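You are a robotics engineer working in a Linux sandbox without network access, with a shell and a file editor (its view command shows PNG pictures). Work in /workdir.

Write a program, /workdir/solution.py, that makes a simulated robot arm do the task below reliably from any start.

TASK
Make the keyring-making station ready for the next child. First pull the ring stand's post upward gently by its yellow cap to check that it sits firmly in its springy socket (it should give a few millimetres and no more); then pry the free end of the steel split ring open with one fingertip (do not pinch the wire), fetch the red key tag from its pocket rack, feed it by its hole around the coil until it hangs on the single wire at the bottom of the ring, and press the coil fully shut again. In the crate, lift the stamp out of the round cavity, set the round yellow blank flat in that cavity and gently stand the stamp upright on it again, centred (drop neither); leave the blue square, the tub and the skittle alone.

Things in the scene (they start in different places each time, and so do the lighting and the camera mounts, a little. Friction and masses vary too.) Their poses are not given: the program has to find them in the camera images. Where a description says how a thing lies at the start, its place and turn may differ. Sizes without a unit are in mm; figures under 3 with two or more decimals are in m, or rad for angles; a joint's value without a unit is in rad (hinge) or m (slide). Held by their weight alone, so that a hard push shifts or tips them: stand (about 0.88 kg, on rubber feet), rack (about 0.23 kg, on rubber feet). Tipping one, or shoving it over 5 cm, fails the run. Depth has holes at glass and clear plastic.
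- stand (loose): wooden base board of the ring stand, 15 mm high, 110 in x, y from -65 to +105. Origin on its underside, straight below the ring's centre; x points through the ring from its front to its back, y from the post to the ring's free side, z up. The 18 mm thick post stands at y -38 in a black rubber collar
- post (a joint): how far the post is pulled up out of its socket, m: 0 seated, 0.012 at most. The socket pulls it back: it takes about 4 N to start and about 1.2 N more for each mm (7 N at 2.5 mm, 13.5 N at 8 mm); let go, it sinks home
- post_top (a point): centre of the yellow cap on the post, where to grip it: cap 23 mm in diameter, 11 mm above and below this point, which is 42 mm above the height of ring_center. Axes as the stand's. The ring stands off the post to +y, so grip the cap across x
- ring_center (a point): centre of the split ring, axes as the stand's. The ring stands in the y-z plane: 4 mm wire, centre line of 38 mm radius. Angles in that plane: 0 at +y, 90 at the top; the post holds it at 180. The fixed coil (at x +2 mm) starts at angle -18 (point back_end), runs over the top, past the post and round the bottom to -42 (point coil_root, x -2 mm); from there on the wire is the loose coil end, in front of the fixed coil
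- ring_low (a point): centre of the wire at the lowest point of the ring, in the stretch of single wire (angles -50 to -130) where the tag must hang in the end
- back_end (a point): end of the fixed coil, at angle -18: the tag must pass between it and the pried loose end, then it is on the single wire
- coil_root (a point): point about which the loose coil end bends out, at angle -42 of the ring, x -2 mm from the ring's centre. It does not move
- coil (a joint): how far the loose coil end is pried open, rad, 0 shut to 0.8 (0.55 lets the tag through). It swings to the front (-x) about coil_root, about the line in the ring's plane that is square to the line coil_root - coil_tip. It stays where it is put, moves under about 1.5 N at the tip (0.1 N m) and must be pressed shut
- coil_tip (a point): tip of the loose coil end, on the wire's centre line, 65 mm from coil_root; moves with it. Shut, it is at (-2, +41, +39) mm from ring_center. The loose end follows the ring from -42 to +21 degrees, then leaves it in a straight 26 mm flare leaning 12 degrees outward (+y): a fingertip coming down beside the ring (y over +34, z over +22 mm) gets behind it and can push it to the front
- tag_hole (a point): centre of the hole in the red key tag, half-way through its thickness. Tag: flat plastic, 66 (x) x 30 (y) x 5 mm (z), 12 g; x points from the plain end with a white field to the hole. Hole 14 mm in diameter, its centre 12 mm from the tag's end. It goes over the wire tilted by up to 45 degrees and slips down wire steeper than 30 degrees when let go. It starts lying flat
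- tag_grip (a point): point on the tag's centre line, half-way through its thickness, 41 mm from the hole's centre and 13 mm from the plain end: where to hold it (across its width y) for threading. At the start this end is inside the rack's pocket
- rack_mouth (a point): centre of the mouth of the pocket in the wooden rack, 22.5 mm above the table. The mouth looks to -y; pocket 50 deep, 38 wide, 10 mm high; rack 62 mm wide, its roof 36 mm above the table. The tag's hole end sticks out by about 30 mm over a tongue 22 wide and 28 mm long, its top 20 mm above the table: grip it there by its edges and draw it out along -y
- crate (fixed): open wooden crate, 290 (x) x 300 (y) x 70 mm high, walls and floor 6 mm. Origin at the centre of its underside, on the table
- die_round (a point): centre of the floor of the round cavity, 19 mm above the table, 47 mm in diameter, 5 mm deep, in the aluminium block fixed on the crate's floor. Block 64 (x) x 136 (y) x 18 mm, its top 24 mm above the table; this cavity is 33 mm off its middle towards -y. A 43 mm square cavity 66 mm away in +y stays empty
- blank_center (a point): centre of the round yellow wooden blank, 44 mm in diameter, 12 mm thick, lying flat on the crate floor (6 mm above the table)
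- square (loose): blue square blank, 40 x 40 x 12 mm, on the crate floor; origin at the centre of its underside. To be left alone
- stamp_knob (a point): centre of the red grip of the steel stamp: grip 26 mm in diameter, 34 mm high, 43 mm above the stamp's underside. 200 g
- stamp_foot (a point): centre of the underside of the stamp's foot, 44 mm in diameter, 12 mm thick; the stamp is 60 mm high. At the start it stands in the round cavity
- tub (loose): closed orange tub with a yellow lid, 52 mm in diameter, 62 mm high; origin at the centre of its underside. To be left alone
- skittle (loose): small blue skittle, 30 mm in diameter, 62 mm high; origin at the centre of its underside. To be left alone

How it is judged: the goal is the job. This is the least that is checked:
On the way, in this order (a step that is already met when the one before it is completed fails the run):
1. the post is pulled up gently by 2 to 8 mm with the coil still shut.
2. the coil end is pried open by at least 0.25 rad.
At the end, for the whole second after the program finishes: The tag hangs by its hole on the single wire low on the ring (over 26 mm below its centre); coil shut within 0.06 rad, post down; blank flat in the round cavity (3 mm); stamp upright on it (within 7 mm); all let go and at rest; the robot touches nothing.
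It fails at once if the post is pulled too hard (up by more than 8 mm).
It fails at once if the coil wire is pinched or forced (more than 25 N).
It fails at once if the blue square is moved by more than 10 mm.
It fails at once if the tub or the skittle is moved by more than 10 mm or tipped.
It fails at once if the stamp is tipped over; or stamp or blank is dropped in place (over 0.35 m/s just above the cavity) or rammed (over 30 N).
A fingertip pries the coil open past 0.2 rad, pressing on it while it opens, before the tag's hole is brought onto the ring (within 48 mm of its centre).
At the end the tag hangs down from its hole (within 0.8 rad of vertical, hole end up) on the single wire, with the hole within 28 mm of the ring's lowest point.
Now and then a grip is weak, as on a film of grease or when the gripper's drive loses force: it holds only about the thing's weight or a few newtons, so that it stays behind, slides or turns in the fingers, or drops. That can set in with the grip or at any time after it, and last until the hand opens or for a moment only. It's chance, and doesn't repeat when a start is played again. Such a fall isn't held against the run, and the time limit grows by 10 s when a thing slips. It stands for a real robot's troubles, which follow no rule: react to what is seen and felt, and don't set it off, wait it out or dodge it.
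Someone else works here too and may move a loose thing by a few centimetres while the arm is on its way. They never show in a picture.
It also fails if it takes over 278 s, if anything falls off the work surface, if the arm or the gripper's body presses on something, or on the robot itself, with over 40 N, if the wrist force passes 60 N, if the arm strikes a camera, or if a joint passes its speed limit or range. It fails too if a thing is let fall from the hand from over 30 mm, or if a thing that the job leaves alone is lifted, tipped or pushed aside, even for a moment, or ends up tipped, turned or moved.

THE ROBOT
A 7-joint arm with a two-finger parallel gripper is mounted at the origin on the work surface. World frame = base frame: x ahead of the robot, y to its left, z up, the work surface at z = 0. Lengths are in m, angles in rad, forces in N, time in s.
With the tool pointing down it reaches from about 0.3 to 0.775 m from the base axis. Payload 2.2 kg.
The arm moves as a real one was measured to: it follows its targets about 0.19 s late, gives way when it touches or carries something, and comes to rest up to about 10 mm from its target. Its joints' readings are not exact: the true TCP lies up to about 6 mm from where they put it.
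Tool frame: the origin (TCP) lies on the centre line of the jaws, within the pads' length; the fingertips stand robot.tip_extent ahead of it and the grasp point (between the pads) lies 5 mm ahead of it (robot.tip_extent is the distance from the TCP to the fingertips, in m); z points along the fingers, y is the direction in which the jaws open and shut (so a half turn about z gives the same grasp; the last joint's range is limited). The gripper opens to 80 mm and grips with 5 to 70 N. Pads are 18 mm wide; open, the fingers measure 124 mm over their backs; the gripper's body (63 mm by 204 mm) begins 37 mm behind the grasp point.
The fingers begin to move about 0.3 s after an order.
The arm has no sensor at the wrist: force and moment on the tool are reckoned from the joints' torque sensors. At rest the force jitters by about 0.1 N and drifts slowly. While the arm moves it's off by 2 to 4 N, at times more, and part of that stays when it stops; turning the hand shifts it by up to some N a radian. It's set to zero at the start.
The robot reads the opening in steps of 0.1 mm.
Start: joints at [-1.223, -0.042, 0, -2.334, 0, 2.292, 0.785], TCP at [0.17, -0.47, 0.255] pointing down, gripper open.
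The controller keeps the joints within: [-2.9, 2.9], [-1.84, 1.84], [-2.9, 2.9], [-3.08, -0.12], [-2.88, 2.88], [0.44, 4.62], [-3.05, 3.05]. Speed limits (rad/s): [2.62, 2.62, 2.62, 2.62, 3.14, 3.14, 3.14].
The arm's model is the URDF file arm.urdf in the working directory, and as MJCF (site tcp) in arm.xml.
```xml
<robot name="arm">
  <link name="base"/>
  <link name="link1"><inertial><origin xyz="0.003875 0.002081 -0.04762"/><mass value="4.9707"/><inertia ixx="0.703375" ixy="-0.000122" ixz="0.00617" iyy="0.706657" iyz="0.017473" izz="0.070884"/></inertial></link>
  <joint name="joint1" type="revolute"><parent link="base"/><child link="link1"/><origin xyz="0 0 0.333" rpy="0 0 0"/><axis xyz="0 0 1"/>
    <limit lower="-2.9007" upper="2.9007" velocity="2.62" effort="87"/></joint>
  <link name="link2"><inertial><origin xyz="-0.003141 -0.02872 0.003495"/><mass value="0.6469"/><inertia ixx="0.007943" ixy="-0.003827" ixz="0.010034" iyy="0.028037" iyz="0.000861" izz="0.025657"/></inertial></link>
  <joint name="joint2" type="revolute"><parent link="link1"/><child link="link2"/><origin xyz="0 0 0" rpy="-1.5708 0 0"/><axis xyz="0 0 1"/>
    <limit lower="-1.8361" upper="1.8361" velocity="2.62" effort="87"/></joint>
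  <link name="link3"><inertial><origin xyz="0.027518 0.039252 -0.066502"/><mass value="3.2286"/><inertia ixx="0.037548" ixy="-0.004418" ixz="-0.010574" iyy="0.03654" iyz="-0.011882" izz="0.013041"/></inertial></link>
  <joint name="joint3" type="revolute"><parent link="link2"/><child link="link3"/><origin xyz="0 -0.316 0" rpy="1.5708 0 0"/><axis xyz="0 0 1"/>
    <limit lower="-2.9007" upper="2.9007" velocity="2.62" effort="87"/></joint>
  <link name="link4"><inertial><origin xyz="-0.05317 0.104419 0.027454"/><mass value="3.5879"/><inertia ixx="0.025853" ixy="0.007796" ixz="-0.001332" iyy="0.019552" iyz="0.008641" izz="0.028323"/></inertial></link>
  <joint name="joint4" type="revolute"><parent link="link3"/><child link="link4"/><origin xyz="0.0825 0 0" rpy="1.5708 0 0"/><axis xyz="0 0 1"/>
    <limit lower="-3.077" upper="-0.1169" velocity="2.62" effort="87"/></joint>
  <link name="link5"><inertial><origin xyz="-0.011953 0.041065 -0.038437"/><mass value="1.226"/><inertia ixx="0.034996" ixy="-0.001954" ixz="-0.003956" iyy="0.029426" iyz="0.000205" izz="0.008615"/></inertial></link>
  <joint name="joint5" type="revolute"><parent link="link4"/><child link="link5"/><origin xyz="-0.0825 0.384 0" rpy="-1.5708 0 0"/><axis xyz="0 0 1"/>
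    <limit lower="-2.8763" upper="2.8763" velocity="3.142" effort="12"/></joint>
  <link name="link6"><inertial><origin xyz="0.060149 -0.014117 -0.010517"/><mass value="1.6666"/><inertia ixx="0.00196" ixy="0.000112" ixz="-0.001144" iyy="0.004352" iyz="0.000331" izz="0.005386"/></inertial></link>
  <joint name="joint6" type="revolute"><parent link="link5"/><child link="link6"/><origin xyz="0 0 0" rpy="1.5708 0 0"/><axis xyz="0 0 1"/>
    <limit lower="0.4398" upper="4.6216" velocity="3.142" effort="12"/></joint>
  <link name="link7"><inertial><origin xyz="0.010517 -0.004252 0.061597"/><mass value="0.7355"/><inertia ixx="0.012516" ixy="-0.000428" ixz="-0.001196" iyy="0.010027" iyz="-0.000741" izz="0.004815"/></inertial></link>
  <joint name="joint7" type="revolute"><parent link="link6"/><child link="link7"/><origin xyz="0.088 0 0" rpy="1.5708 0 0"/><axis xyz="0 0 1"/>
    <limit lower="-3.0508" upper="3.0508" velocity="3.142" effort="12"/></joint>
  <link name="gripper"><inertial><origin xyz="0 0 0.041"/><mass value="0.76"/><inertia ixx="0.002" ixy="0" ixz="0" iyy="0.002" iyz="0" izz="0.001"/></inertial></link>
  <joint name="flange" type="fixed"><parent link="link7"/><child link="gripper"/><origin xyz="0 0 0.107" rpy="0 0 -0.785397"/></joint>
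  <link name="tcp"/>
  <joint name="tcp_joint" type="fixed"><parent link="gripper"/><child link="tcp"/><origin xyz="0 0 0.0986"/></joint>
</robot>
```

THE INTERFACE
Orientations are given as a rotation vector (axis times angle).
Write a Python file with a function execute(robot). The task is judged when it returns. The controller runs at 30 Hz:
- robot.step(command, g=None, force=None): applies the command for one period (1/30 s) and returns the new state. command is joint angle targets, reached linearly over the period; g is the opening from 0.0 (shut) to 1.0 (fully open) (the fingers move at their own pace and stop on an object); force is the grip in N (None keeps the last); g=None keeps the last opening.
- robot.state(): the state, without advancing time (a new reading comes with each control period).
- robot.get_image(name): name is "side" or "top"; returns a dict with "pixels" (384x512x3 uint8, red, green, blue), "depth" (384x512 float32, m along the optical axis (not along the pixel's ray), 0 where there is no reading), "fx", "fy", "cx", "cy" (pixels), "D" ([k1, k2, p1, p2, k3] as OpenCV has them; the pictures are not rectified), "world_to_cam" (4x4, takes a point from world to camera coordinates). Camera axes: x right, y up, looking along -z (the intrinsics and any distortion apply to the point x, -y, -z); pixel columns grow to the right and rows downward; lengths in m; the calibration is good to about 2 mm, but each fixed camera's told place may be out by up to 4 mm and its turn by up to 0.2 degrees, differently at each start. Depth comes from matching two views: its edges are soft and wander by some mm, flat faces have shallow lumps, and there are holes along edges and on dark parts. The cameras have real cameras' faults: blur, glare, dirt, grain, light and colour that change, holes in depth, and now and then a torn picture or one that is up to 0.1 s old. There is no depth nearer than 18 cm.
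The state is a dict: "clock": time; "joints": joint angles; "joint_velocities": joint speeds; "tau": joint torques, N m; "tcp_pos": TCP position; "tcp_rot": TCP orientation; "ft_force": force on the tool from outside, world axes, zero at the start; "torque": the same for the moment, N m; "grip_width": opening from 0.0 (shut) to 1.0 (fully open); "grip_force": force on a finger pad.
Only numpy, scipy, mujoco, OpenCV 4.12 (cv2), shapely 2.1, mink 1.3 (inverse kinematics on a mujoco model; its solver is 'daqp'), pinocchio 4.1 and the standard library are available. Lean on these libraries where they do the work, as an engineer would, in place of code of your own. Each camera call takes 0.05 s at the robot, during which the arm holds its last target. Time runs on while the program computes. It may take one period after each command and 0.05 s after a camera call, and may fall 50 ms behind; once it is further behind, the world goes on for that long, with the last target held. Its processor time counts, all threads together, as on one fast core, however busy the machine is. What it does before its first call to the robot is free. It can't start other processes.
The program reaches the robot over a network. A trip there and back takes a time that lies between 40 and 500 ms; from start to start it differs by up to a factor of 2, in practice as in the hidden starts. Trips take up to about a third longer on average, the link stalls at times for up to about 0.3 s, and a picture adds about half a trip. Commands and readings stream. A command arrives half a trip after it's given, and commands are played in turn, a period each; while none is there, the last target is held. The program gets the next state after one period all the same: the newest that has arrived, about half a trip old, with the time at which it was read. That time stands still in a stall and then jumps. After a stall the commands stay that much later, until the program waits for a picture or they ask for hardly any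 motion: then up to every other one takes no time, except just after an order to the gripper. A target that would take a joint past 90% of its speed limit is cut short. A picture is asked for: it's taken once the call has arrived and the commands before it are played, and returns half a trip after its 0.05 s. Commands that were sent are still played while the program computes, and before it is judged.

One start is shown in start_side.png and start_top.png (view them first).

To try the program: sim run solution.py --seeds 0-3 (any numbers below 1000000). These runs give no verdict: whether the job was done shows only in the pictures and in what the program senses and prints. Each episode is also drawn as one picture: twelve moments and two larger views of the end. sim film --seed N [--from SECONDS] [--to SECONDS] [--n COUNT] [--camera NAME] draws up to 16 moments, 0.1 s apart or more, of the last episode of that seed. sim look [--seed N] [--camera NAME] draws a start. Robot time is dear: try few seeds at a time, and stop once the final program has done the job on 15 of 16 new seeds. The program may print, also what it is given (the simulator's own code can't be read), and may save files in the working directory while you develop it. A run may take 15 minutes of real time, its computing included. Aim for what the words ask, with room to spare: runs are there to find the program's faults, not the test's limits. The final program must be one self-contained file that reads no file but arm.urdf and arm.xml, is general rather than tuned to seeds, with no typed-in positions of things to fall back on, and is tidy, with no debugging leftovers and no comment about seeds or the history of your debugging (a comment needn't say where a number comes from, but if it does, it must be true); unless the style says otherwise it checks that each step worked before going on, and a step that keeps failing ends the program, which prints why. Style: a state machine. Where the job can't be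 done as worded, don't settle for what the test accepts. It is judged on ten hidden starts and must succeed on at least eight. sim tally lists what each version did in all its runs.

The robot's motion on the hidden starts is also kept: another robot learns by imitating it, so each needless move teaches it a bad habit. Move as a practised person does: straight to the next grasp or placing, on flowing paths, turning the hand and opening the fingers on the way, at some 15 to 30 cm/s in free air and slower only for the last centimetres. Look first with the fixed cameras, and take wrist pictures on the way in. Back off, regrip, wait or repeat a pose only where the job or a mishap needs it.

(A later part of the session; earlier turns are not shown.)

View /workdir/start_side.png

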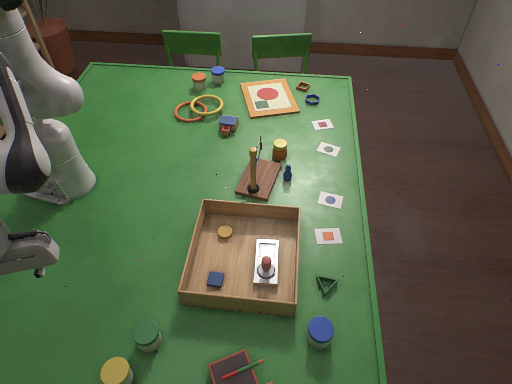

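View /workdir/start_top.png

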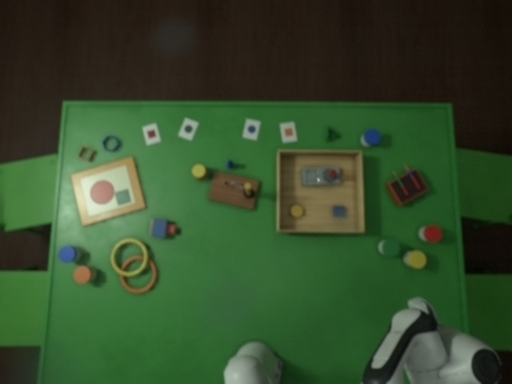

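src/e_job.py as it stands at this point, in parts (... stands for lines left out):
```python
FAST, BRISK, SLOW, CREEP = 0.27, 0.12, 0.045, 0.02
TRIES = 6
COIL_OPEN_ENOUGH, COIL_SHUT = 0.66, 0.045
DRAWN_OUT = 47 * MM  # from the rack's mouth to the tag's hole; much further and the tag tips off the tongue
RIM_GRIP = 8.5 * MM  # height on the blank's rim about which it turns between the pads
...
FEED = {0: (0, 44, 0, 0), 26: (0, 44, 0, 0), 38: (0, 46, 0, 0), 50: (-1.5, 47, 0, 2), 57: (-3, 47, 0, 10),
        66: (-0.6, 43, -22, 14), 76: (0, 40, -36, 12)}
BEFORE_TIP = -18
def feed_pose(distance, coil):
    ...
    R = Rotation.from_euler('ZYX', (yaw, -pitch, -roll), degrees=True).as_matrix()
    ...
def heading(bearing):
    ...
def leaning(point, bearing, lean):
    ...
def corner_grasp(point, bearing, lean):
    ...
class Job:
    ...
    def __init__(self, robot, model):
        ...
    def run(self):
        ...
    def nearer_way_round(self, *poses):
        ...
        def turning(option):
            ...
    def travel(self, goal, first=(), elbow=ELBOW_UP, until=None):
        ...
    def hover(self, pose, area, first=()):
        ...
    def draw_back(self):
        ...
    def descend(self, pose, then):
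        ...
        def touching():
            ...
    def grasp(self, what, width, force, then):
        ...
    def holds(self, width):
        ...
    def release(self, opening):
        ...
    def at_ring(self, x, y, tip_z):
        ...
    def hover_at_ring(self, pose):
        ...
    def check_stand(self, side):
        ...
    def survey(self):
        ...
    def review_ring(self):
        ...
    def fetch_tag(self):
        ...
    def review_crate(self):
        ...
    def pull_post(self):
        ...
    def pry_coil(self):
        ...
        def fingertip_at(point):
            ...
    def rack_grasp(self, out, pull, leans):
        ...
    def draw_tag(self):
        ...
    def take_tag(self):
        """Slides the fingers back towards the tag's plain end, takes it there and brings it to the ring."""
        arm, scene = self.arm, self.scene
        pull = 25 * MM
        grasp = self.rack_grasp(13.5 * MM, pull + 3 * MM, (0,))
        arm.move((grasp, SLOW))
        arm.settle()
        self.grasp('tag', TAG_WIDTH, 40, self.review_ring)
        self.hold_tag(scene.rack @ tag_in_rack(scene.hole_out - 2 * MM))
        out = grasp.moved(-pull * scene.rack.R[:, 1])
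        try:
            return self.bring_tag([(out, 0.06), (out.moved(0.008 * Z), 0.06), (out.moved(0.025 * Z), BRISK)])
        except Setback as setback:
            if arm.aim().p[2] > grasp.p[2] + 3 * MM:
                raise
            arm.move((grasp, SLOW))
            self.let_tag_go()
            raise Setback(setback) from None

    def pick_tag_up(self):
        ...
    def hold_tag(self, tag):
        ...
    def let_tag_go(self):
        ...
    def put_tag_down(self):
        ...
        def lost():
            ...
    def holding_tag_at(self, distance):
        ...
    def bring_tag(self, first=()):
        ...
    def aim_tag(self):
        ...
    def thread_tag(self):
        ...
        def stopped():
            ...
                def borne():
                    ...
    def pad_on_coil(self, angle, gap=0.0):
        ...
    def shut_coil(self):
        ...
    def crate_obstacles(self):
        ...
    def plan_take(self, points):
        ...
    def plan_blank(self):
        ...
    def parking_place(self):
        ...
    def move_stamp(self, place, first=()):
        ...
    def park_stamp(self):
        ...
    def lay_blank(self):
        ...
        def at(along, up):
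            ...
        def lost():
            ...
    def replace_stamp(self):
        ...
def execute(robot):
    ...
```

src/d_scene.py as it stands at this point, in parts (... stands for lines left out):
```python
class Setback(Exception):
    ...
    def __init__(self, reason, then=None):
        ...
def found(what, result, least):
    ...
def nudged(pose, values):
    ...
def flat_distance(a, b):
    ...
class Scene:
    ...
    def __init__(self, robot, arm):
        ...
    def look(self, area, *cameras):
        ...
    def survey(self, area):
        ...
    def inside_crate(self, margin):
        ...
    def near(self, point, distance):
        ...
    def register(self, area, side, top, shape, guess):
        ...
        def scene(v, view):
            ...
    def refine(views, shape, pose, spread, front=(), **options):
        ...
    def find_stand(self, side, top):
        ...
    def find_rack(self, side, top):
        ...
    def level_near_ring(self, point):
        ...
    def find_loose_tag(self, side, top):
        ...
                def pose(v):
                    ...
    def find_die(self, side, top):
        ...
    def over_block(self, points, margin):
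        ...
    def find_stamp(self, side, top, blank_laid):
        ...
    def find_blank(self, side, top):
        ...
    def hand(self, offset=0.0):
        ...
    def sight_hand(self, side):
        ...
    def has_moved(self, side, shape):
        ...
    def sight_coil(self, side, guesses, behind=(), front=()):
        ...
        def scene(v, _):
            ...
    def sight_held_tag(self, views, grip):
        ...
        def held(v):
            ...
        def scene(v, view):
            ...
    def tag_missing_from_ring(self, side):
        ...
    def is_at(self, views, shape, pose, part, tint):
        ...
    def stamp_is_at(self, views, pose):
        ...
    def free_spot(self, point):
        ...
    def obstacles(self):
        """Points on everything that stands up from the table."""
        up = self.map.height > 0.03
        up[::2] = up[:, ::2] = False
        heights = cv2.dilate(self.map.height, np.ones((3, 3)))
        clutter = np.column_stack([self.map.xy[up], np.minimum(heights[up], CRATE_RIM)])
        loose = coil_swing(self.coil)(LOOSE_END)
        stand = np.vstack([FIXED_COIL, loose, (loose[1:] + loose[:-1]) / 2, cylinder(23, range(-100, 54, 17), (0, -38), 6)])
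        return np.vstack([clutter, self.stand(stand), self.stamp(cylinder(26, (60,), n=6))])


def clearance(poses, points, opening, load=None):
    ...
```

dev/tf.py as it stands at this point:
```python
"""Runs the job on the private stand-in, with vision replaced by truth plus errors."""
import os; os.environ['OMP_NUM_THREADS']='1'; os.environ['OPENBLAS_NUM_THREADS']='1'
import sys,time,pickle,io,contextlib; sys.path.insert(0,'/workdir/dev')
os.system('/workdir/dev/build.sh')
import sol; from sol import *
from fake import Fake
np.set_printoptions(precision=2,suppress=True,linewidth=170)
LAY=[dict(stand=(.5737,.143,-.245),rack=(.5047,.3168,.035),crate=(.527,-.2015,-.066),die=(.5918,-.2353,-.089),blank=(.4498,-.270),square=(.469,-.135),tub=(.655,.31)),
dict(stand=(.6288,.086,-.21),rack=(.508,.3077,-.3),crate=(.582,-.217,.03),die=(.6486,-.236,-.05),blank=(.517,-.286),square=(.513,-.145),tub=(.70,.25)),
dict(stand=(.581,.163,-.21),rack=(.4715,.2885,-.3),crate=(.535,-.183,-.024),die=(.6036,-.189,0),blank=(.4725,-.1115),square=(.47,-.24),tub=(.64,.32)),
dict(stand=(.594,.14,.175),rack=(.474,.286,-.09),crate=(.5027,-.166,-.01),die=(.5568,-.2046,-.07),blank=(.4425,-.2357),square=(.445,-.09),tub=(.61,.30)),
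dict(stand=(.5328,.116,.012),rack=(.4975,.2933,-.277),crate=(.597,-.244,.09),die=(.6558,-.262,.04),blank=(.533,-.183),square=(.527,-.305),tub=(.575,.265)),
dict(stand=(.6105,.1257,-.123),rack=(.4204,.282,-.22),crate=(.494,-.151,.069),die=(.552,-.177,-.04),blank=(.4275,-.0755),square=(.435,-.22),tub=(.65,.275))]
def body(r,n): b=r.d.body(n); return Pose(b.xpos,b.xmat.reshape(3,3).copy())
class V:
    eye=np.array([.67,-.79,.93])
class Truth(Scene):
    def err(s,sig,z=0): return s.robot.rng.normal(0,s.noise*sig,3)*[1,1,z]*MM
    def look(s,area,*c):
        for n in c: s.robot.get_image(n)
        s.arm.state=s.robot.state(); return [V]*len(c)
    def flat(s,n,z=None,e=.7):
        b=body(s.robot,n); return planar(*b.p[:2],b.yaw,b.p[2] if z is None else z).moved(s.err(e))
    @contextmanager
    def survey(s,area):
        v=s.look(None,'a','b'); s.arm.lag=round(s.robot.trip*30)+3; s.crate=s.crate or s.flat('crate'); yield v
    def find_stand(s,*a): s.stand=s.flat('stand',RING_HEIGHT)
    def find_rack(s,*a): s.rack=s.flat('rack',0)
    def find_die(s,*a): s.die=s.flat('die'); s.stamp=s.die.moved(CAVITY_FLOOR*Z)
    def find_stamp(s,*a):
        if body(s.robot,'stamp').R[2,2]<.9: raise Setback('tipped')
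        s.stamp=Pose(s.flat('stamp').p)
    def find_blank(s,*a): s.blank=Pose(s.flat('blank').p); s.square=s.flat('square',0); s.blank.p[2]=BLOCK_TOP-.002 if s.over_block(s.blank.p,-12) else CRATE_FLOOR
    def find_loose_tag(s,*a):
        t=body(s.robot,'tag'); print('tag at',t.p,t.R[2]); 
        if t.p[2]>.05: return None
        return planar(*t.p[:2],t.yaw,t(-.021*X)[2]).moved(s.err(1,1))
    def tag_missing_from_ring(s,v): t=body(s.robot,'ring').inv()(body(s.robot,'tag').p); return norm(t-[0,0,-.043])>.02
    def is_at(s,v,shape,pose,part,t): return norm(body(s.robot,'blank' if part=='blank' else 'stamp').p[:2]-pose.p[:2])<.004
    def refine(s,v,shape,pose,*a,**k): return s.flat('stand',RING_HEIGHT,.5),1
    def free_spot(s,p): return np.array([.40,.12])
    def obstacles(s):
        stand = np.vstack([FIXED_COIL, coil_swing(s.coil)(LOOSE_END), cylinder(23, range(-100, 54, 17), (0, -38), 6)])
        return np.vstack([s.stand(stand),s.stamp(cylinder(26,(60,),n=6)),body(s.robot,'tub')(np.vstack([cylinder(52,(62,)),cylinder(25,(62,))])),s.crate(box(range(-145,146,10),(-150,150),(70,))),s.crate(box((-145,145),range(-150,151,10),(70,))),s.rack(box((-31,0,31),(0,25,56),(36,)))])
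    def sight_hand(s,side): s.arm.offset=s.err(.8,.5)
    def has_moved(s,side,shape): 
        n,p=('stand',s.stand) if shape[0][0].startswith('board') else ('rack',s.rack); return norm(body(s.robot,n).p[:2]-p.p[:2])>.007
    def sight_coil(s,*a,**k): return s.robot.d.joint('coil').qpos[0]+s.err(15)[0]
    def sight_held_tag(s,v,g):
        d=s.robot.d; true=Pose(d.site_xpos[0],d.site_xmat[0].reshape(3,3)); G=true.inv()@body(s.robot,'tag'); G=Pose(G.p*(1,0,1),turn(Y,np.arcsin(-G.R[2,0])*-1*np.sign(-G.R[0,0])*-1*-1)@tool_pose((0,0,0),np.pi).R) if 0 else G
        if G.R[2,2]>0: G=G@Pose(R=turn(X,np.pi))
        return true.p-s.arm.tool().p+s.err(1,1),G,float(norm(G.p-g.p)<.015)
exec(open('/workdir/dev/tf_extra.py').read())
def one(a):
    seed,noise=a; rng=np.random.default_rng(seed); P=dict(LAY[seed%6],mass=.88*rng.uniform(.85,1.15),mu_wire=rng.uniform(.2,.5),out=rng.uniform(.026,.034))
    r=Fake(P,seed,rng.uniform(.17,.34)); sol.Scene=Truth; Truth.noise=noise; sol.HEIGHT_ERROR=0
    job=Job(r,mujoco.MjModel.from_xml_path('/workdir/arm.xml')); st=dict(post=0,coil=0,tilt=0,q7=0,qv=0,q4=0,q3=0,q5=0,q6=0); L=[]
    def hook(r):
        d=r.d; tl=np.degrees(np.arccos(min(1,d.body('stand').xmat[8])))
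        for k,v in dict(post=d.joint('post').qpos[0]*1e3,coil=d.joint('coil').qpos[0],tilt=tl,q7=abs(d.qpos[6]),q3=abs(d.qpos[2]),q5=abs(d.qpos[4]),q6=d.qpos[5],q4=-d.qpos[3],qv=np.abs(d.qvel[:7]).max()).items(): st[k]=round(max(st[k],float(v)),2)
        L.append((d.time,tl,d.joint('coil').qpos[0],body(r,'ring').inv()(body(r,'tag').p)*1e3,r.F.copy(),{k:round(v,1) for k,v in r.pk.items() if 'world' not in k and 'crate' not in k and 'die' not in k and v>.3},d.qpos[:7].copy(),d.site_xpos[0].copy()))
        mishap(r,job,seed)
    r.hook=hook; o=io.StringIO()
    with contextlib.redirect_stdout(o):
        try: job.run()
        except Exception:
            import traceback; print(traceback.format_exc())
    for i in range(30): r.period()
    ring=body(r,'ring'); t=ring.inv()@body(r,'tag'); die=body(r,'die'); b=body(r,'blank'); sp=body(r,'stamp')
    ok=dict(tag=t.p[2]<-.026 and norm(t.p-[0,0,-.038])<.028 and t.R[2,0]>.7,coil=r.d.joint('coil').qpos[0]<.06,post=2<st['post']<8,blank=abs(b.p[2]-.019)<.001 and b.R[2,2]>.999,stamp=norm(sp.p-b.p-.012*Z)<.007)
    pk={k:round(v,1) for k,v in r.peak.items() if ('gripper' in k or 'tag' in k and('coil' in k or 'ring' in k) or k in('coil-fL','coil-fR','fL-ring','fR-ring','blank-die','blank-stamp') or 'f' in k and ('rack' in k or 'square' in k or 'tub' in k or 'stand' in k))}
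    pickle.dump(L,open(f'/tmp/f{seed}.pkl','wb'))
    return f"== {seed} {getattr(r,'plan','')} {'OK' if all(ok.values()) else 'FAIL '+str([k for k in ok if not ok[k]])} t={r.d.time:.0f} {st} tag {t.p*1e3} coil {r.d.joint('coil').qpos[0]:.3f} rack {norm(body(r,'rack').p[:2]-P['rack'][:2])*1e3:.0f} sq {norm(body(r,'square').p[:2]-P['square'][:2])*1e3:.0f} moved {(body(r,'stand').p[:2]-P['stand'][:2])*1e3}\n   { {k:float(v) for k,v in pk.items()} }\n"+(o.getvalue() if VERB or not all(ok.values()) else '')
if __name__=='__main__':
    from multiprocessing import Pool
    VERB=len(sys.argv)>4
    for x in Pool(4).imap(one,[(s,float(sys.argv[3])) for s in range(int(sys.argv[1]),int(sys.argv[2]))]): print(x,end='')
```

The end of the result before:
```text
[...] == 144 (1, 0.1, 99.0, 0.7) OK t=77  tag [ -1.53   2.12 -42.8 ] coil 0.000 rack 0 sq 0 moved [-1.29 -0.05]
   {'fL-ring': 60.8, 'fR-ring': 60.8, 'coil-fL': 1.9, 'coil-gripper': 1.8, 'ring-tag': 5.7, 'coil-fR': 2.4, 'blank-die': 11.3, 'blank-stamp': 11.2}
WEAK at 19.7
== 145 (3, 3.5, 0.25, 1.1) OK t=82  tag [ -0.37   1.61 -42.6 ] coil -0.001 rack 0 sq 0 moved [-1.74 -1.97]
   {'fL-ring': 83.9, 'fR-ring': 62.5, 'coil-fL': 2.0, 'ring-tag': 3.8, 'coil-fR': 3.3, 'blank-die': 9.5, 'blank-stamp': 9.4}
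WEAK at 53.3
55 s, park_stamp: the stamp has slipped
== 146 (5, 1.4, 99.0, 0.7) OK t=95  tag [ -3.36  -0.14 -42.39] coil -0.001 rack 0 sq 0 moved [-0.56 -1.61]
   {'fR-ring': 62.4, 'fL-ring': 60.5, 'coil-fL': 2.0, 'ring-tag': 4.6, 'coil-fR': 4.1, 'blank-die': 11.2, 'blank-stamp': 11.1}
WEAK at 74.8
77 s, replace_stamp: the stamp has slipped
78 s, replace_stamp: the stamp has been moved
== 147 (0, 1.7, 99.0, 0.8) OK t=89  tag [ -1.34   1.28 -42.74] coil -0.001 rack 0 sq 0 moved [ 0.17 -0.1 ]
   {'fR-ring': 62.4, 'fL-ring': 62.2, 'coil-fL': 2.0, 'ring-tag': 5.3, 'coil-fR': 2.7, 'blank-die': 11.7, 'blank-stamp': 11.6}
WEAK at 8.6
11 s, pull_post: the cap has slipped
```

```bash
cd /workdir && grep -A32 "== 100" /tmp/o.txt | cut -c1-200; python - <<'E'
import pickle,numpy as np
np.set_printoptions(precision=3,suppress=True,linewidth=200)
for s in (104,110,134,140):
    L=pickle.load(open(f'/tmp/f{s}.pkl','rb'))
    print(s,[(round(l[0],2),l[7],round(l[2],2)) for l in L if 'coil-gripper' in l[5]])
E
grep -o "gripper.\{0,900\}" dev/fake.py | head -5
```

```text
== 100 (4, 0.2, 99.0, 1.0) FAIL ['blank', 'stamp'] t=91 {'post': 3.01, 'coil': 0.8, 'tilt': 0.25, 'q7': 2.24, 'qv': 1.33, 'q4': 2.83, 'q3': 1.43, 'q5': 0.47, 'q6': 3.98} tag [ -1.55  -2.06 -42.72] coi
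   {'fL-ring': 60.8, 'fR-ring': 60.1, 'coil-fL': 2.1, 'ring-tag': 5.7, 'coil-fR': 2.7}
arc 0 0 [255. 250. 244. 239. 233. 228. 223.] 223 2.9
The post gives 3.4 mm at about 8 N.
arc 0 0 [208. 185. 161. 138. 115.  91.  68.] 68 1.2
arc 5 5 [ 58. 106. 154. 203. 200. 180. 161.] 151 3.7
tag [ 0.68 -0.68  0.62] [-28.89  -0.02  11.04] -0.0002663188809373473 1.0
stand [-0.43 -1.21  0.  ] -0.008371944025367613 1
36 s, thread_tag: the tag has not gone onto the wire
tag [-0.06 -0.39  1.17] [-28.96  -0.03  11.08] -0.0003723439102733833 1.0
stand [-0.35 -0.64  0.  ] 6.270068746670743e-08 1
blank [ 30.    16.   -40.41 -96.  ] 0.013288524
park 0.020730575251062915 [ 0.04 -0.1   0.01]
arc 1 3 [220. 235. 210. 185. 160. 136. 111.] 111 2.2
stamp down 0.1583687962963612
blank [ 30.    16.   -40.41 -96.  ] 0.013288524
arc 1 0 [ 96. 108. 104. 100.  96.  92.  88.] 88 1.6
WEAK at 69.7
71 s, lay_blank: the blank has slipped
blank [ 30.    16.   -40.41 -96.  ] 0.013288524
arc 0 0 [68. 71. 74. 78. 81. 84. 88.] 88 0.9
73 s, lay_blank: the blank has been moved
arc 0 0 [122. 144. 165. 186. 207. 229. 250.] 250 2.3
blank [ 58.    24.   -30.92 -90.  ] 0.010156257
arc 1 0 [250. 225. 200. 175. 150. 125.  94.] 86 2.2
79 s, lay_blank: the blank has been moved
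arc 0 0 [107. 131. 155. 179. 202. 226. 250.] 250 2.6
82 s, lay_blank: there is no room for the hand at the blank
arc 0 0 [290. 283. 277. 270. 263. 257. 250.] 250 1.6
85 s, lay_blank: there is no room for the hand at the blank
arc 0 0 [290. 283. 277. 270. 263. 257. 250.] 250 1.6
87 s, lay_blank: there is no room for the hand at the blank
arc 0 0 [290. 283. 277. 270. 263. 257. 250.] 250 1.6
104 [(26.83, array([0.461, 0.252, 0.042]), np.float64(0.78))]
110 [(28.73, array([0.461, 0.252, 0.046]), np.float64(0.72)), (28.77, array([0.461, 0.251, 0.049]), np.float64(0.69))]
134 [(27.7, array([0.461, 0.253, 0.045]), np.float64(0.77))]
140 [(27.9, array([0.459, 0.25 , 0.039]), np.float64(0.77)), (28.0, array([0.459, 0.249, 0.047]), np.float64(0.68)), (28.03, array([0.459, 0.249, 0.05 ]), np.float64(0.64))]
gripper','fL','fR')]; s.peak={}; s.read()
```

```bash
cd /workdir && export OMP_NUM_THREADS=1 OPENBLAS_NUM_THREADS=1 && sed -n 36,52p dev/fake.py | cut -c1-600; python - <<'E'
exec(open('dev/ed.py').read())
sub(J,"""        out = grasp.moved(-pull * scene.rack.R[:, 1])
""","""        # The tag tips up about its plain end as it leaves, which keeps the hand back from the ring.
        out = Pose(grasp.p + scene.rack.R @ (0, -pull, 4.5 * MM), turn(scene.rack.R[:, 0], np.radians(-10)) @ grasp.R)
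""")
sub(S,"""        return np.vstack([clutter, self.stand(stand), self.stamp(cylinder(26, (60,), n=6))])""",
"""        tongue = box((-11, 0, 11), (-28, -19, -10), (10, 20))
        return np.vstack([clutter, self.stand(stand), self.rack(tongue), self.stamp(cylinder(26, (60,), n=6))])""")
s=open('dev/tf.py').read()
s=s.replace("s.rack(box((-31,0,31),(0,25,56),(36,)))","s.rack(box(range(-31,32,8),range(0,57,8),(36,))),s.rack(box((-11, 0, 11), (-28, -19, -10), (10, 20)))")
s=s.replace("d.site_xpos[0].copy()))\n","d.site_xpos[0].copy(),body(r,'blank').p,body(r,'blank').R[2,2],d.qpos[7:9].sum()))\n")
open('dev/tf.py','w').write(s)
E
GRIP=4 timeout 3000 python dev/tf.py 100 132 1 v > /tmp/o.txt; grep -v "^tag \[\|^stand\|^blank\|^park\|^stamp\|^arc \|The st\|The post\|^WEAK" /tmp/o.txt | sed "s/{'post.*'q6': [0-9.]*}//; s/tag \[.*rack/rack/; s/'f.-ring[^,]*,//g" | cut -c1-200 | head -230
```

```text
    s+=f'<body name="square" pos="{f(P["square"])} .006" euler="0 0 .4"><freejoint/><geom type="box" size=".02 .02 .006" pos="0 0 .006" mass=".012"/></body>'
    s+=f'<body name="tub" pos="{f(P["tub"])} 0"><freejoint/><geom type="cylinder" size=".026 .031" pos="0 0 .031" mass=".1"/></body>'
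    return s
def build(P):
    x=open('/workdir/arm.xml').read()
    hull=np.array([(a*18,b*100,z) for a in(-1,1) for b in(-1,1) for z in(66,-4)]+[(31.5*np.cos(t),31.5*np.sin(t),0) for t in np.arange(8)*np.pi/4])*1e-3
    fing=np.array([(a*9,y,z) for a in(-1,1) for y,z in((1,95),(1,112),(9,112),(13,95))]+[(a*10.5,y,62) for a in(-1,1) for y in(6,22)])*1e-3
    h='<geom name="hand" type="mesh" mesh="hand" mass="0" contype="4" conaffinity="3"/><geom name="wrist" type="cylinder" size=".044 .06" pos="0 0 -.06" mass="0" contype="4" conaffinity="3"/>'
    for n,e in(('L',0),('R',np.pi)):
        h+=f'<body name="f{n}" euler="0 0 {e}" gravcomp="1"><joint name="f{n}" type="slide" axis="0 1 0" range="0 .04" damping="30" armature=".1"/><geom name="fin{n}" type="mesh" mesh="fing" mass=".015" contype="4" conaffinity="3"/><geom name="pad{n}" type="box" size=".0088 .002 .0088" pos="0 .002 .1034" mass=".001" friction="1 .005" condim="4" contype="4" conaffinity="3"/></body>'
    x=x.replace('<site name="tcp" pos="0 0 0.0986"/>','<site name="tcp" pos="0 0 0.0986"/>'+h)
    x=x.replace('<worldbody>',f'<option timestep="{1/960}" integrator="implicitfast" cone="elliptic" impratio="10" noslip_iterations="2"><flag multiccd="enable"/></option><default><geom solref=".004 1" solimp=".95 .99 .001"/></default><asset><mesh name="hand" vertex="{f(hull)}"/><mesh name="fing" vertex="{f(fing)}"/></asset><worldbody><geom name="table" type="plane" size="2 2 .1" friction=".6"/>')
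    x=x.replace('</worldbody>',(scene(P) if P.get('stand') is not None else '')+'</worldbody><equality><joint joint1="fL" joint2="fR" solref=".003 1" solimp=".99 .999 .001"/></equality>')
    return mujoco.MjModel.from_xml_string(x)
class Fake:
    tip_extent=.0136
    def __init__(s,P,seed=0,trip=.24,mis=.04):
== 100 (4, 0.2, 99.0, 1.0) OK t=93  rack 0 sq 0 moved [-1.39 -0.81]
   {  'coil-fL': 2.1, 'ring-tag': 5.3, 'coil-fR': 2.8, 'blank-die': 7.1, 'blank-stamp': 4.1}
36 s, thread_tag: the tag has not gone onto the wire
70 s, lay_blank: the blank has slipped
== 101 (4, 3.0, 99.0, 1.2) OK t=89  rack 0 sq 0 moved [-0.12 -0.95]
   {  'coil-fL': 1.9, 'ring-tag': 5.5, 'coil-fR': 4.4, 'blank-die': 7.7, 'blank-stamp': 7.1}
72 s, lay_blank: the blank may not lie in the cavity
== 102 (4, 0.3, 99.0, 0.9) FAIL ['blank', 'stamp'] t=97  rack 0 sq 0 moved [-2.37 -1.08]
   {  'coil-fL': 2.0, 'ring-tag': 3.1, 'coil-fR': 3.5}
66 s, lay_blank: the blank has slipped
68 s, lay_blank: the blank has been moved
74 s, lay_blank: the blank has been moved
80 s, lay_blank: the blank has been moved
86 s, lay_blank: the blank has been moved
92 s, lay_blank: the blank has been moved
Giving up: lay_blank has been tried 6 times.
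== 103 (4, 0.1, 99.0, 0.7) OK t=88  rack 0 sq 0 moved [-1.39 -0.15]
   {  'coil-fL': 2.0, 'ring-tag': 4.2, 'coil-fR': 3.5, 'blank-die': 7.9, 'blank-stamp': 7.8}
65 s, lay_blank: the blank has slipped
== 104 (4, 0.6, 99.0, 1.1) OK t=85  rack 0 sq 0 moved [-0.97 -1.95]
   {  'coil-fL': 2.0, 'ring-tag': 5.5, 'coil-fR': 3.7, 'blank-die': 11.4, 'blank-stamp': 11.2}
63 s, lay_blank: the blank has slipped
== 105 (4, 0.5, 99.0, 0.7) OK t=89  rack 0 sq 0 moved [-0.86 -0.12]
   {  'coil-fL': 1.9, 'ring-tag': 4.7, 'coil-fR': 3.5, 'blank-die': 11.1, 'blank-stamp': 11.0}
65 s, lay_blank: the blank has slipped
== 106 (4, 2.3, 99.0, 0.7) OK t=88  rack 0 sq 0 moved [-1.39 -0.75]
   {  'coil-fL': 1.8, 'ring-tag': 6.5, 'coil-fR': 3.0, 'blank-die': 10.3, 'blank-stamp': 10.2}
71 s, lay_blank: the blank may not lie in the cavity
== 107 (4, 2.5, 99.0, 0.7) OK t=90  rack 0 sq 0 moved [-0.47 -1.8 ]
   {  'coil-fL': 2.0, 'coil-tag': 0.2, 'ring-tag': 5.4, 'coil-fR': 3.2, 'blank-die': 11.4, 'blank-stamp': 11.2}
73 s, lay_blank: the blank may not lie in the cavity
== 108 (4, 1.8, 0.25, 0.7) OK t=84  rack 0 sq 0 moved [-1.18 -0.15]
   {  'coil-fL': 1.9, 'ring-tag': 6.2, 'coil-fR': 2.4, 'blank-die': 11.4, 'blank-stamp': 11.3}
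67 s, lay_blank: the blank may not lie in the cavity
== 109 (4, 3.8, 99.0, 0.7) OK t=85  rack 0 sq 0 moved [-0.22 -1.39]
   {  'coil-fL': 2.0, 'ring-tag': 5.8, 'coil-fR': 3.6, 'blank-die': 11.3, 'blank-stamp': 11.2}
68 s, lay_blank: the blank may not lie in the cavity
== 110 (4, 2.5, 99.0, 1.2) OK t=87  rack 0 sq 0 moved [ 1.57 -1.23]
   {  'coil-fL': 2.0, 'ring-tag': 4.5, 'coil-fR': 3.9, 'blank-die': 10.9, 'blank-stamp': 10.8}
70 s, lay_blank: the blank may not lie in the cavity
== 111 (4, 0.1, 0.25, 0.7) OK t=88  rack 0 sq 0 moved [-0.26 -0.15]
   {  'coil-fL': 2.0, 'ring-tag': 5.3, 'coil-fR': 3.4, 'blank-die': 11.0, 'blank-stamp': 10.9}
65 s, lay_blank: the blank has slipped
== 112 (4, 0.4, 99.0, 0.9) OK t=88  rack 0 sq 0 moved [-2.6  -0.59]
   {  'coil-fL': 2.0, 'ring-tag': 3.5, 'coil-fR': 3.5, 'blank-die': 8.6, 'blank-stamp': 8.5}
64 s, lay_blank: the blank has slipped
== 113 (4, 0.1, 0.25, 1.3) OK t=90  rack 0 sq 0 moved [-4.03 -1.51]
   {  'coil-fL': 1.9, 'ring-tag': 4.3, 'coil-fR': 2.2, 'blank-die': 9.7, 'blank-stamp': 9.6}
66 s, lay_blank: the blank has slipped
== 114 (4, 3.5, 0.25, 1.1) OK t=88  rack 0 sq 0 moved [-0.38 -2.43]
   {  'coil-fL': 2.0, 'ring-tag': 5.7, 'coil-fR': 3.9, 'blank-die': 10.9, 'blank-stamp': 10.8}
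71 s, lay_blank: the blank may not lie in the cavity
== 115 (4, 4.1, 99.0, 0.7) OK t=87  rack 0 sq 0 moved [-0.82 -1.56]
   {  'coil-fL': 2.0, 'ring-tag': 3.5, 'coil-fR': 4.0, 'blank-die': 10.2, 'blank-stamp': 10.1}
70 s, lay_blank: the blank may not lie in the cavity
== 116 (4, 0.4, 99.0, 1.0) OK t=96  rack 0 sq 0 moved [-2.04 -2.13]
   {  'coil-fL': 2.0, 'ring-tag': 4.9, 'coil-fR': 3.2, 'blank-die': 11.6, 'blank-stamp': 11.5}
70 s, lay_blank: the blank has slipped
== 117 (4, 1.8, 99.0, 0.8) OK t=82  rack 0 sq 0 moved [0.17 0.21]
   {  'coil-fL': 1.9, 'ring-tag': 4.8, 'coil-fR': 3.7, 'blank-die': 14.4, 'blank-stamp': 10.3}
66 s, lay_blank: the blank may not lie in the cavity
== 118 (4, 1.1, 0.25, 0.6) OK t=94  rack 0 sq 0 moved [-0.73 -0.55]
   {  'coil-fL': 1.9, 'ring-tag': 4.9, 'coil-fR': 3.1, 'blank-die': 10.0, 'blank-stamp': 8.0}
65 s, lay_blank: the blank has slipped
== 119 (4, 0.7, 99.0, 0.6) OK t=92  rack 0 sq 0 moved [-1.67  0.3 ]
   {  'coil-fL': 1.9, 'ring-tag': 4.8, 'coil-fR': 4.4, 'blank-die': 11.7, 'blank-stamp': 11.6}
64 s, lay_blank: the blank has slipped
== 120 (4, 3.3, 99.0, 1.0) OK t=87  rack 0 sq 0 moved [-1.35 -0.63]
   {  'coil-fL': 1.9, 'ring-tag': 4.9, 'coil-fR': 3.4, 'blank-die': 11.6, 'blank-stamp': 11.5}
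70 s, lay_blank: the blank may not lie in the cavity
== 121 (4, 4.1, 99.0, 1.2) OK t=88  rack 0 sq 0 moved [-0.06 -1.31]
   {  'coil-fL': 1.8, 'ring-tag': 6.1, 'coil-fR': 4.0, 'blank-die': 4.0, 'blank-stamp': 3.8}
71 s, lay_blank: the blank may not lie in the cavity
== 122 (4, 1.0, 99.0, 1.0) OK t=86  rack 0 sq 0 moved [ 0.91 -3.51]
   {  'coil-fL': 1.9, 'ring-tag': 4.3, 'coil-fR': 4.4, 'blank-die': 11.3, 'blank-stamp': 11.2}
70 s, lay_blank: the blank may not lie in the cavity
== 123 (4, 0.9, 99.0, 1.2) FAIL ['blank', 'stamp'] t=83  rack 0 sq 0 moved [ 0.92 -0.69]
   {  'coil-fL': 1.9, 'ring-tag': 5.3, 'coil-fR': 3.6, 'blank-die': 0.7}
66 s, lay_blank: the blank may not lie in the cavity
69 s, lay_blank: there is no room for the hand at the blank
72 s, lay_blank: there is no room for the hand at the blank
74 s, lay_blank: there is no room for the hand at the blank
77 s, lay_blank: there is no room for the hand at the blank
79 s, lay_blank: there is no room for the hand at the blank
Giving up: lay_blank has been tried 6 times.
== 124 (4, 3.7, 0.25, 1.3) OK t=91  rack 0 sq 0 moved [-1.72 -0.66]
   {  'coil-fL': 1.8, 'ring-tag': 6.0, 'coil-fR': 2.5, 'blank-die': 10.8, 'blank-stamp': 10.6}
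73 s, lay_blank: the blank may not lie in the cavity
== 125 (4, 0.9, 99.0, 1.1) OK t=85  rack 0 sq 0 moved [ 0.31 -0.48]
   {  'coil-fL': 2.0, 'ring-tag': 5.7, 'coil-fR': 4.4, 'blank-die': 12.4, 'blank-stamp': 11.8}
69 s, lay_blank: the blank may not lie in the cavity
== 126 (4, 0.5, 99.0, 0.7) OK t=93  rack 0 sq 0 moved [-2.53 -0.74]
   {  'coil-fL': 2.0, 'ring-tag': 5.4, 'coil-fR': 3.3, 'blank-die': 12.0, 'blank-stamp': 11.8}
67 s, lay_blank: the blank has slipped
== 127 (4, 0.1, 0.25, 1.0) OK t=92  rack 0 sq 0 moved [-2.92 -0.21]
   {  'coil-fL': 2.0, 'ring-tag': 4.5, 'coil-fR': 3.7, 'blank-die': 8.2, 'blank-stamp': 8.1}
67 s, lay_blank: the blank has slipped
== 128 (4, 2.2, 99.0, 1.0) OK t=87  rack 0 sq 0 moved [-0.76 -2.48]
   {  'coil-fL': 2.0, 'ring-tag': 5.3, 'coil-fR': 4.3, 'blank-die': 11.5, 'blank-stamp': 11.3}
70 s, lay_blank: the blank may not lie in the cavity
== 129 (4, 4.5, 99.0, 1.2) OK t=91  rack 0 sq 0 moved [-2.18 -0.1 ]
   {  'coil-fL': 2.0, 'ring-tag': 4.6, 'coil-fR': 2.7, 'blank-die': 12.1, 'blank-stamp': 11.1}
73 s, lay_blank: the blank may not lie in the cavity
== 130 (4, 1.5, 0.25, 0.9) OK t=96  rack 0 sq 0 moved [-0.53 -1.63]
   {  'coil-fL': 2.0, 'ring-tag': 5.9, 'coil-fR': 4.3, 'blank-die': 10.6, 'blank-stamp': 10.5}
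66 s, lay_blank: the blank has slipped
== 131 (4, 2.7, 99.0, 1.3) OK t=85  rack 0 sq 0 moved [-0.25 -1.79]
   {  'coil-fL': 2.0, 'ring-tag': 4.5, 'coil-fR': 3.3, 'blank-die': 11.7, 'blank-stamp': 11.6}
70 s, lay_blank: the blank may not lie in the cavity
```

```bash
cd /workdir && python - <<'E'
import pickle,numpy as np
np.set_printoptions(precision=1,suppress=True,linewidth=200)
for s,a,b in ((102,64,69),(123,61,67)):
    L=pickle.load(open(f'/tmp/f{s}.pkl','rb'))
    print(s)
    for l in L[::3]:
        if a<l[0]<b: print(round(l[0],2),l[7]*1e3,l[8]*1e3,round(np.degrees(np.arccos(min(1,l[9])))),round(l[10]*1e3,1),{k:float(v) for k,v in l[5].items() if 'blank' in k})
E
```

```text
102
64.03 [ 451.4 -266.9   28.3] [ 449.8 -270.     6. ] 0 60.0 {}
64.13 [ 451.4 -266.9   28.2] [ 449.8 -270.     6. ] 0 60.0 {}
64.23 [ 451.3 -266.8   28.1] [ 449.8 -270.     6. ] 0 60.0 {}
64.33 [ 451.3 -266.8   28. ] [ 449.8 -270.     6. ] 0 60.0 {}
64.43 [ 451.3 -266.8   28. ] [ 449.8 -270.     6. ] 0 60.0 {}
64.53 [ 451.3 -266.8   28. ] [ 449.8 -270.     6. ] 0 60.0 {}
64.63 [ 451.3 -266.8   28. ] [ 449.8 -270.     6. ] 0 51.0 {}
64.73 [ 451.3 -266.9   28. ] [ 448.9 -269.     6. ] 0 43.8 {'blank-fL': 7.0, 'blank-fR': 7.0}
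64.83 [ 451.3 -266.9   28. ] [ 448.9 -269.     6. ] 0 43.8 {'blank-fL': 7.0, 'blank-fR': 7.0}
64.93 [ 451.3 -266.9   28. ] [ 448.9 -269.     6. ] 0 43.8 {'blank-fL': 7.0, 'blank-fR': 7.0}
65.03 [ 451.3 -266.9   28. ] [ 448.9 -269.     6. ] 0 43.8 {'blank-fL': 7.0, 'blank-fR': 7.0}
65.13 [ 451.3 -266.9   28. ] [ 448.9 -269.     6. ] 0 44.0 {'blank-fL': 0.5, 'blank-fR': 0.5}
65.23 [ 451.3 -266.9   28. ] [ 448.9 -269.     6. ] 0 44.0 {'blank-fL': 0.5, 'blank-fR': 0.5}
65.33 [ 451.7 -267.1   29.1] [ 449.4 -269.2    6. ] 0 44.0 {'blank-fL': 0.6, 'blank-fR': 0.6}
65.43 [ 452.  -267.5   34.2] [ 449.7 -269.7    6. ] 0 43.8 {}
65.53 [ 452.2 -267.6   34.8] [ 449.7 -269.7    6. ] 0 40.3 {}
65.63 [ 451.8 -267.4   33.9] [ 449.7 -269.7    5.9] 0 36.9 {'blank-fL': 3.4, 'blank-fR': 6.0}
65.73 [ 452.3 -267.7   33.9] [ 449.7 -269.7    6. ] 0 34.6 {'blank-fL': 0.7, 'blank-fR': 3.4}
65.83 [ 452.4 -267.8   34. ] [ 449.7 -269.7    6. ] 0 32.3 {'blank-fL': 0.4, 'blank-fR': 3.1}
65.93 [ 452.4 -267.8   34. ] [ 449.7 -269.7    6. ] 0 32.0 {'blank-fR': 2.4}
66.03 [ 452.4 -267.8   34. ] [ 449.7 -269.7    6. ] 0 32.0 {'blank-fL': 0.3, 'blank-fR': 2.6}
66.13 [ 452.4 -267.8   34. ] [ 449.7 -269.7    6. ] 0 32.0 {'blank-fR': 2.8}
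66.23 [ 452.5 -267.9   34. ] [ 449.3 -269.3    6.1] 0 37.9 {'blank-fL': 0.7, 'blank-fR': 4.8}
66.33 [ 452.8 -268.1   34.3] [ 448.5 -268.4   11.4] 14 46.9 {'blank-fR': 2.9}
66.43 [ 452.6 -267.9   33.9] [ 446.2 -265.8   18.7] 35 56.0 {}
66.53 [ 451.8 -267.2   31.4] [ 444.5 -263.8   22.2] 47 60.0 {}
66.63 [ 451.  -266.3   28.3] [ 440.8 -259.8   26.5] 69 60.0 {}
66.73 [ 450.2 -265.8   26.2] [ 437.7 -256.4   27.8] 82 60.0 {}
66.83 [ 450.6 -266.    27.3] [ 436.3 -254.6   28. ] 90 60.0 {}
66.93 [ 450.6 -266.3   33.6] [ 436.7 -254.7   28. ] 90 60.0 {}
67.03 [ 450.9 -266.7   44.7] [ 437.1 -254.9   28. ] 90 60.0 {}
67.13 [ 451.5 -266.9   58.9] [ 437.4 -255.    27.9] 88 60.0 {}
67.23 [ 452.1 -267.    73.1] [ 436.4 -253.5   28.3] 92 60.0 {}
67.33 [ 452.4 -267.1   83.1] [ 436.8 -253.6   28.1] 91 60.0 {}
67.43 [ 452.3 -267.1   86.9] [ 437.2 -253.6   28. ] 90 60.0 {}
67.53 [ 452.1 -267.1   87.3] [ 437.5 -253.4   28. ] 90 60.0 {}
67.63 [ 451.7 -267.    87.1] [ 437.8 -253.1   28. ] 90 60.0 {}
67.73 [ 451.6 -267.    87. ] [ 438.1 -252.8   28. ] 90 60.0 {}
67.83 [ 451.5 -267.    87. ] [ 438.4 -252.5   28. ] 90 60.0 {}
67.93 [ 451.6 -267.    87. ] [ 438.8 -252.2   28. ] 90 60.0 {}
68.03 [ 451.6 -267.    86.9] [ 439.2 -251.9   28. ] 90 60.0 {}
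68.13 [ 451.6 -267.    86.9] [ 439.6 -251.5   28. ] 90 60.0 {}
68.23 [ 451.6 -267.    86.9] [ 440.  -251.1   28. ] 90 60.0 {}
68.33 [ 451.6 -267.    86.9] [ 440.5 -250.7   28. ] 90 60.0 {}
68.43 [ 451.7 -266.7   87.2] [ 441.  -250.3   28. ] 90 60.0 {}
68.53 [ 452.6 -265.5   89.1] [ 441.5 -249.9   28. ] 90 60.0 {}
68.63 [ 455.7 -262.5   94.1] [ 442.  -249.4   28. ] 90 60.0 {}
68.73 [ 460.8 -257.5  102. ] [ 442.6 -248.9   28. ] 90 60.0 {}
68.83 [ 465.4 -249.5  111.1] [ 443.2 -248.4   28. ] 90 60.0 {}
68.93 [ 465.2 -235.9  120.6] [ 443.8 -247.8   28. ] 90 60.0 {}
123
61.03 [ 446.3 -238.7   58.9] [ 447.2 -237.8   37.4] 0 43.8 {'blank-fL': 7.0, 'blank-fR': 7.0}
61.13 [ 451.  -236.7   67.8] [ 452.3 -235.6   46.3] 1 44.0 {'blank-fL': 0.7, 'blank-fR': 0.7}
61.23 [ 461.9 -233.1   73.2] [ 463.8 -231.8   51.8] 3 44.0 {'blank-fL': 0.7, 'blank-fR': 0.7}
61.33 [ 477.9 -228.6   76.3] [ 480.6 -226.9   55. ] 5 44.0 {'blank-fL': 0.7, 'blank-fR': 0.7}
61.43 [ 495.4 -223.7   77.7] [ 498.9 -221.6   56.5] 8 44.0 {'blank-fL': 0.7, 'blank-fR': 0.7}
61.53 [ 512.8 -218.8   78.6] [ 517.1 -216.4   57.6] 10 44.0 {'blank-fL': 0.7, 'blank-fR': 0.7}
61.63 [ 529.7 -214.2   79.3] [ 534.8 -211.4   58.5] 12 44.0 {'blank-fL': 0.7, 'blank-fR': 0.7}
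61.73 [ 544.5 -210.3   78.6] [ 550.2 -207.1   58. ] 14 44.0 {'blank-fL': 0.7, 'blank-fR': 0.7}
61.83 [ 553.6 -207.7   74. ] [ 559.6 -204.3   53.6] 16 44.0 {'blank-fL': 0.7, 'blank-fR': 0.7}
61.93 [ 556.9 -206.5   66.2] [ 563.1 -203.1   45.8] 16 44.0 {'blank-fL': 0.7, 'blank-fR': 0.7}
62.03 [ 557.3 -206.5   59. ] [ 563.5 -203.    38.6] 16 44.0 {'blank-fL': 0.7, 'blank-fR': 0.7}
62.13 [ 557.2 -206.6   55.6] [ 563.4 -203.2   35.2] 16 44.0 {'blank-fL': 0.7, 'blank-fR': 0.7}
62.23 [ 557.3 -206.8   55.1] [ 563.5 -203.4   34.7] 16 44.0 {'blank-fL': 0.7, 'blank-fR': 0.7}
62.33 [ 557.6 -206.9   55.3] [ 563.8 -203.4   34.9] 16 44.0 {'blank-fL': 0.7, 'blank-fR': 0.7}
62.43 [ 557.7 -206.9   54.7] [ 563.8 -203.4   34.3] 16 44.0 {'blank-fL': 0.7, 'blank-fR': 0.7}
62.53 [ 557.7 -206.8   53. ] [ 563.9 -203.4   32.6] 16 44.0 {'blank-fL': 0.7, 'blank-fR': 0.7}
62.63 [ 557.7 -206.7   51. ] [ 563.9 -203.3   30.6] 16 44.0 {'blank-fL': 0.7, 'blank-fR': 0.7}
62.73 [ 557.7 -206.7   48.9] [ 563.9 -203.3   28.5] 16 44.0 {'blank-fL': 0.7, 'blank-fR': 0.7}
62.83 [ 557.7 -206.7   46.9] [ 563.9 -203.3   26.5] 16 44.0 {'blank-fL': 0.7, 'blank-fR': 0.7}
62.93 [ 557.7 -206.6   45. ] [ 563.4 -203.4   25. ] 10 44.0 {'blank-fL': 0.7, 'blank-fR': 0.8}
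63.03 [ 557.7 -206.5   44.3] [ 562.9 -203.6   24.3] 3 44.0 {'blank-fL': 0.7, 'blank-fR': 0.8}
63.13 [ 557.8 -206.5   44.3] [ 562.9 -203.7   24.3] 3 44.0 {'blank-fL': 0.7, 'blank-fR': 0.7}
63.23 [ 557.7 -206.8   44.3] [ 562.8 -203.9   24.3] 2 44.0 {'blank-fL': 0.7, 'blank-fR': 0.7}
63.33 [ 557.1 -207.5   44.3] [ 562.1 -204.7   24.3] 2 44.0 {'blank-fL': 0.7, 'blank-fR': 0.7}
63.43 [ 555.5 -208.4   44.3] [ 560.5 -205.6   24.3] 2 44.0 {'blank-fL': 0.7, 'blank-fR': 0.7}
63.53 [ 553.7 -209.4   44.4] [ 558.7 -206.6   24.4] 2 44.0 {'blank-fL': 0.7, 'blank-fR': 0.7}
63.63 [ 551.9 -210.3   44.6] [ 558.3 -206.8   24.2] 1 44.0 {'blank-fL': 0.7, 'blank-fR': 0.8}
63.73 [ 550.4 -211.1   44.7] [ 558.6 -206.9   23.7] 1 43.7 {'blank-fL': 0.6, 'blank-fR': 0.7}
63.83 [ 549.6 -211.5   44.8] [ 558.9 -206.9   23.5] 3 43.3 {'blank-fL': 0.7, 'blank-fR': 0.7}
63.93 [ 549.4 -211.6   44.8] [ 558.9 -207.    23.5] 3 43.2 {'blank-fL': 0.7, 'blank-fR': 0.7}
64.03 [ 549.4 -211.6   44.8] [ 558.9 -207.    23.5] 3 43.2 {'blank-fL': 0.7, 'blank-fR': 0.8}
64.13 [ 549.3 -211.6   44.2] [ 559.  -207.    23.3] 4 43.3 {'blank-fL': 1.0, 'blank-fR': 0.8}
64.23 [ 549.1 -211.4   42.4] [ 558.9 -206.7   23.3] 4 43.4 {'blank-fL': 0.8, 'blank-fR': 0.7}
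64.33 [ 549.  -211.3   40.4] [ 558.8 -206.5   23.3] 3 43.6 {'blank-fL': 0.8, 'blank-fR': 0.8}
64.43 [ 549.4 -211.3   39.4] [ 558.8 -206.6   23.6] 2 43.7 {'blank-fL': 0.8, 'blank-fR': 0.9}
64.53 [ 550.  -211.3   39.4] [ 558.9 -206.8   23.7] 1 43.8 {'blank-fL': 0.8, 'blank-fR': 0.9}
64.63 [ 550.6 -211.2   39.4] [ 558.9 -206.9   23.8] 1 43.9 {'blank-fL': 0.8, 'blank-fR': 0.9}
64.73 [ 551.8 -210.9   39.3] [ 559.1 -206.9   24. ] 0 43.9 {'blank-fL': 0.7, 'blank-fR': 0.8}
64.83 [ 553.7 -210.2   39.3] [ 560.8 -206.4   24. ] 0 44.0 {'blank-fL': 0.7, 'blank-fR': 0.8}
64.93 [ 554.8 -209.7   39.3] [ 561.8 -205.9   24. ] 0 44.0 {'blank-fL': 0.7, 'blank-fR': 0.7}
65.03 [ 555.  -209.6   39.3] [ 562.  -205.9   24. ] 0 44.0 {'blank-fL': 0.7, 'blank-fR': 0.7}
65.13 [ 555.  -209.6   39.3] [ 562.  -205.9   24. ] 0 44.0 {'blank-fL': 0.7, 'blank-fR': 0.7}
65.23 [ 555.1 -209.6   39.3] [ 562.  -205.9   24. ] 0 44.0 {'blank-fL': 0.7, 'blank-fR': 0.7}
65.33 [ 555.1 -209.6   39.3] [ 562.  -205.9   24. ] 0 44.0 {'blank-fL': 0.7, 'blank-fR': 0.7}
65.43 [ 555.1 -209.6   39.3] [ 562.  -205.9   24. ] 0 44.0 {'blank-fL': 0.8, 'blank-fR': 0.8}
65.53 [ 554.9 -209.6   39.3] [ 561.9 -205.8   24. ] 0 44.0 {'blank-fL': 0.7, 'blank-fR': 0.7}
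65.63 [ 554.9 -209.4   39.3] [ 561.9 -205.7   24. ] 0 44.0 {'blank-fL': 0.7, 'blank-fR': 0.7}
65.73 [ 555.  -209.3   39.3] [ 561.9 -205.5   24. ] 0 44.0 {'blank-fL': 0.7, 'blank-fR': 0.7}
65.83 [ 554.9 -209.3   39.3] [ 561.9 -205.5   24. ] 0 44.0 {'blank-fL': 0.7, 'blank-fR': 0.7}
65.93 [ 554.9 -209.3   39.3] [ 561.9 -205.5   24. ] 0 44.0 {'blank-fL': 0.7, 'blank-fR': 0.7}
66.03 [ 555.  -209.3   39.4] [ 561.8 -205.5   23.1] 11 52.2 {}
66.13 [ 555.  -209.3   39.4] [ 561.8 -205.5   23.1] 11 56.0 {}
66.23 [ 555.  -209.3   39.4] [ 561.8 -205.5   23.1] 11 56.0 {}
66.33 [ 555.  -209.3   39.4] [ 561.8 -205.5   23.1] 11 56.0 {}
66.43 [ 555.1 -209.3   39.9] [ 561.8 -205.5   23.1] 11 56.0 {}
66.53 [ 555.9 -209.1   43.4] [ 561.8 -205.5   23.1] 11 56.0 {}
66.63 [ 557.8 -208.2   51.3] [ 561.8 -205.5   23.1] 11 56.0 {}
66.73 [ 560.2 -206.8   62.8] [ 561.8 -205.5   23.1] 11 56.0 {}
66.83 [ 561.8 -203.7   76.7] [ 561.8 -205.5   23.1] 11 56.0 {}
66.93 [ 557.6 -195.5   90.8] [ 561.8 -205.5   23.1] 11 56.0 {}
```

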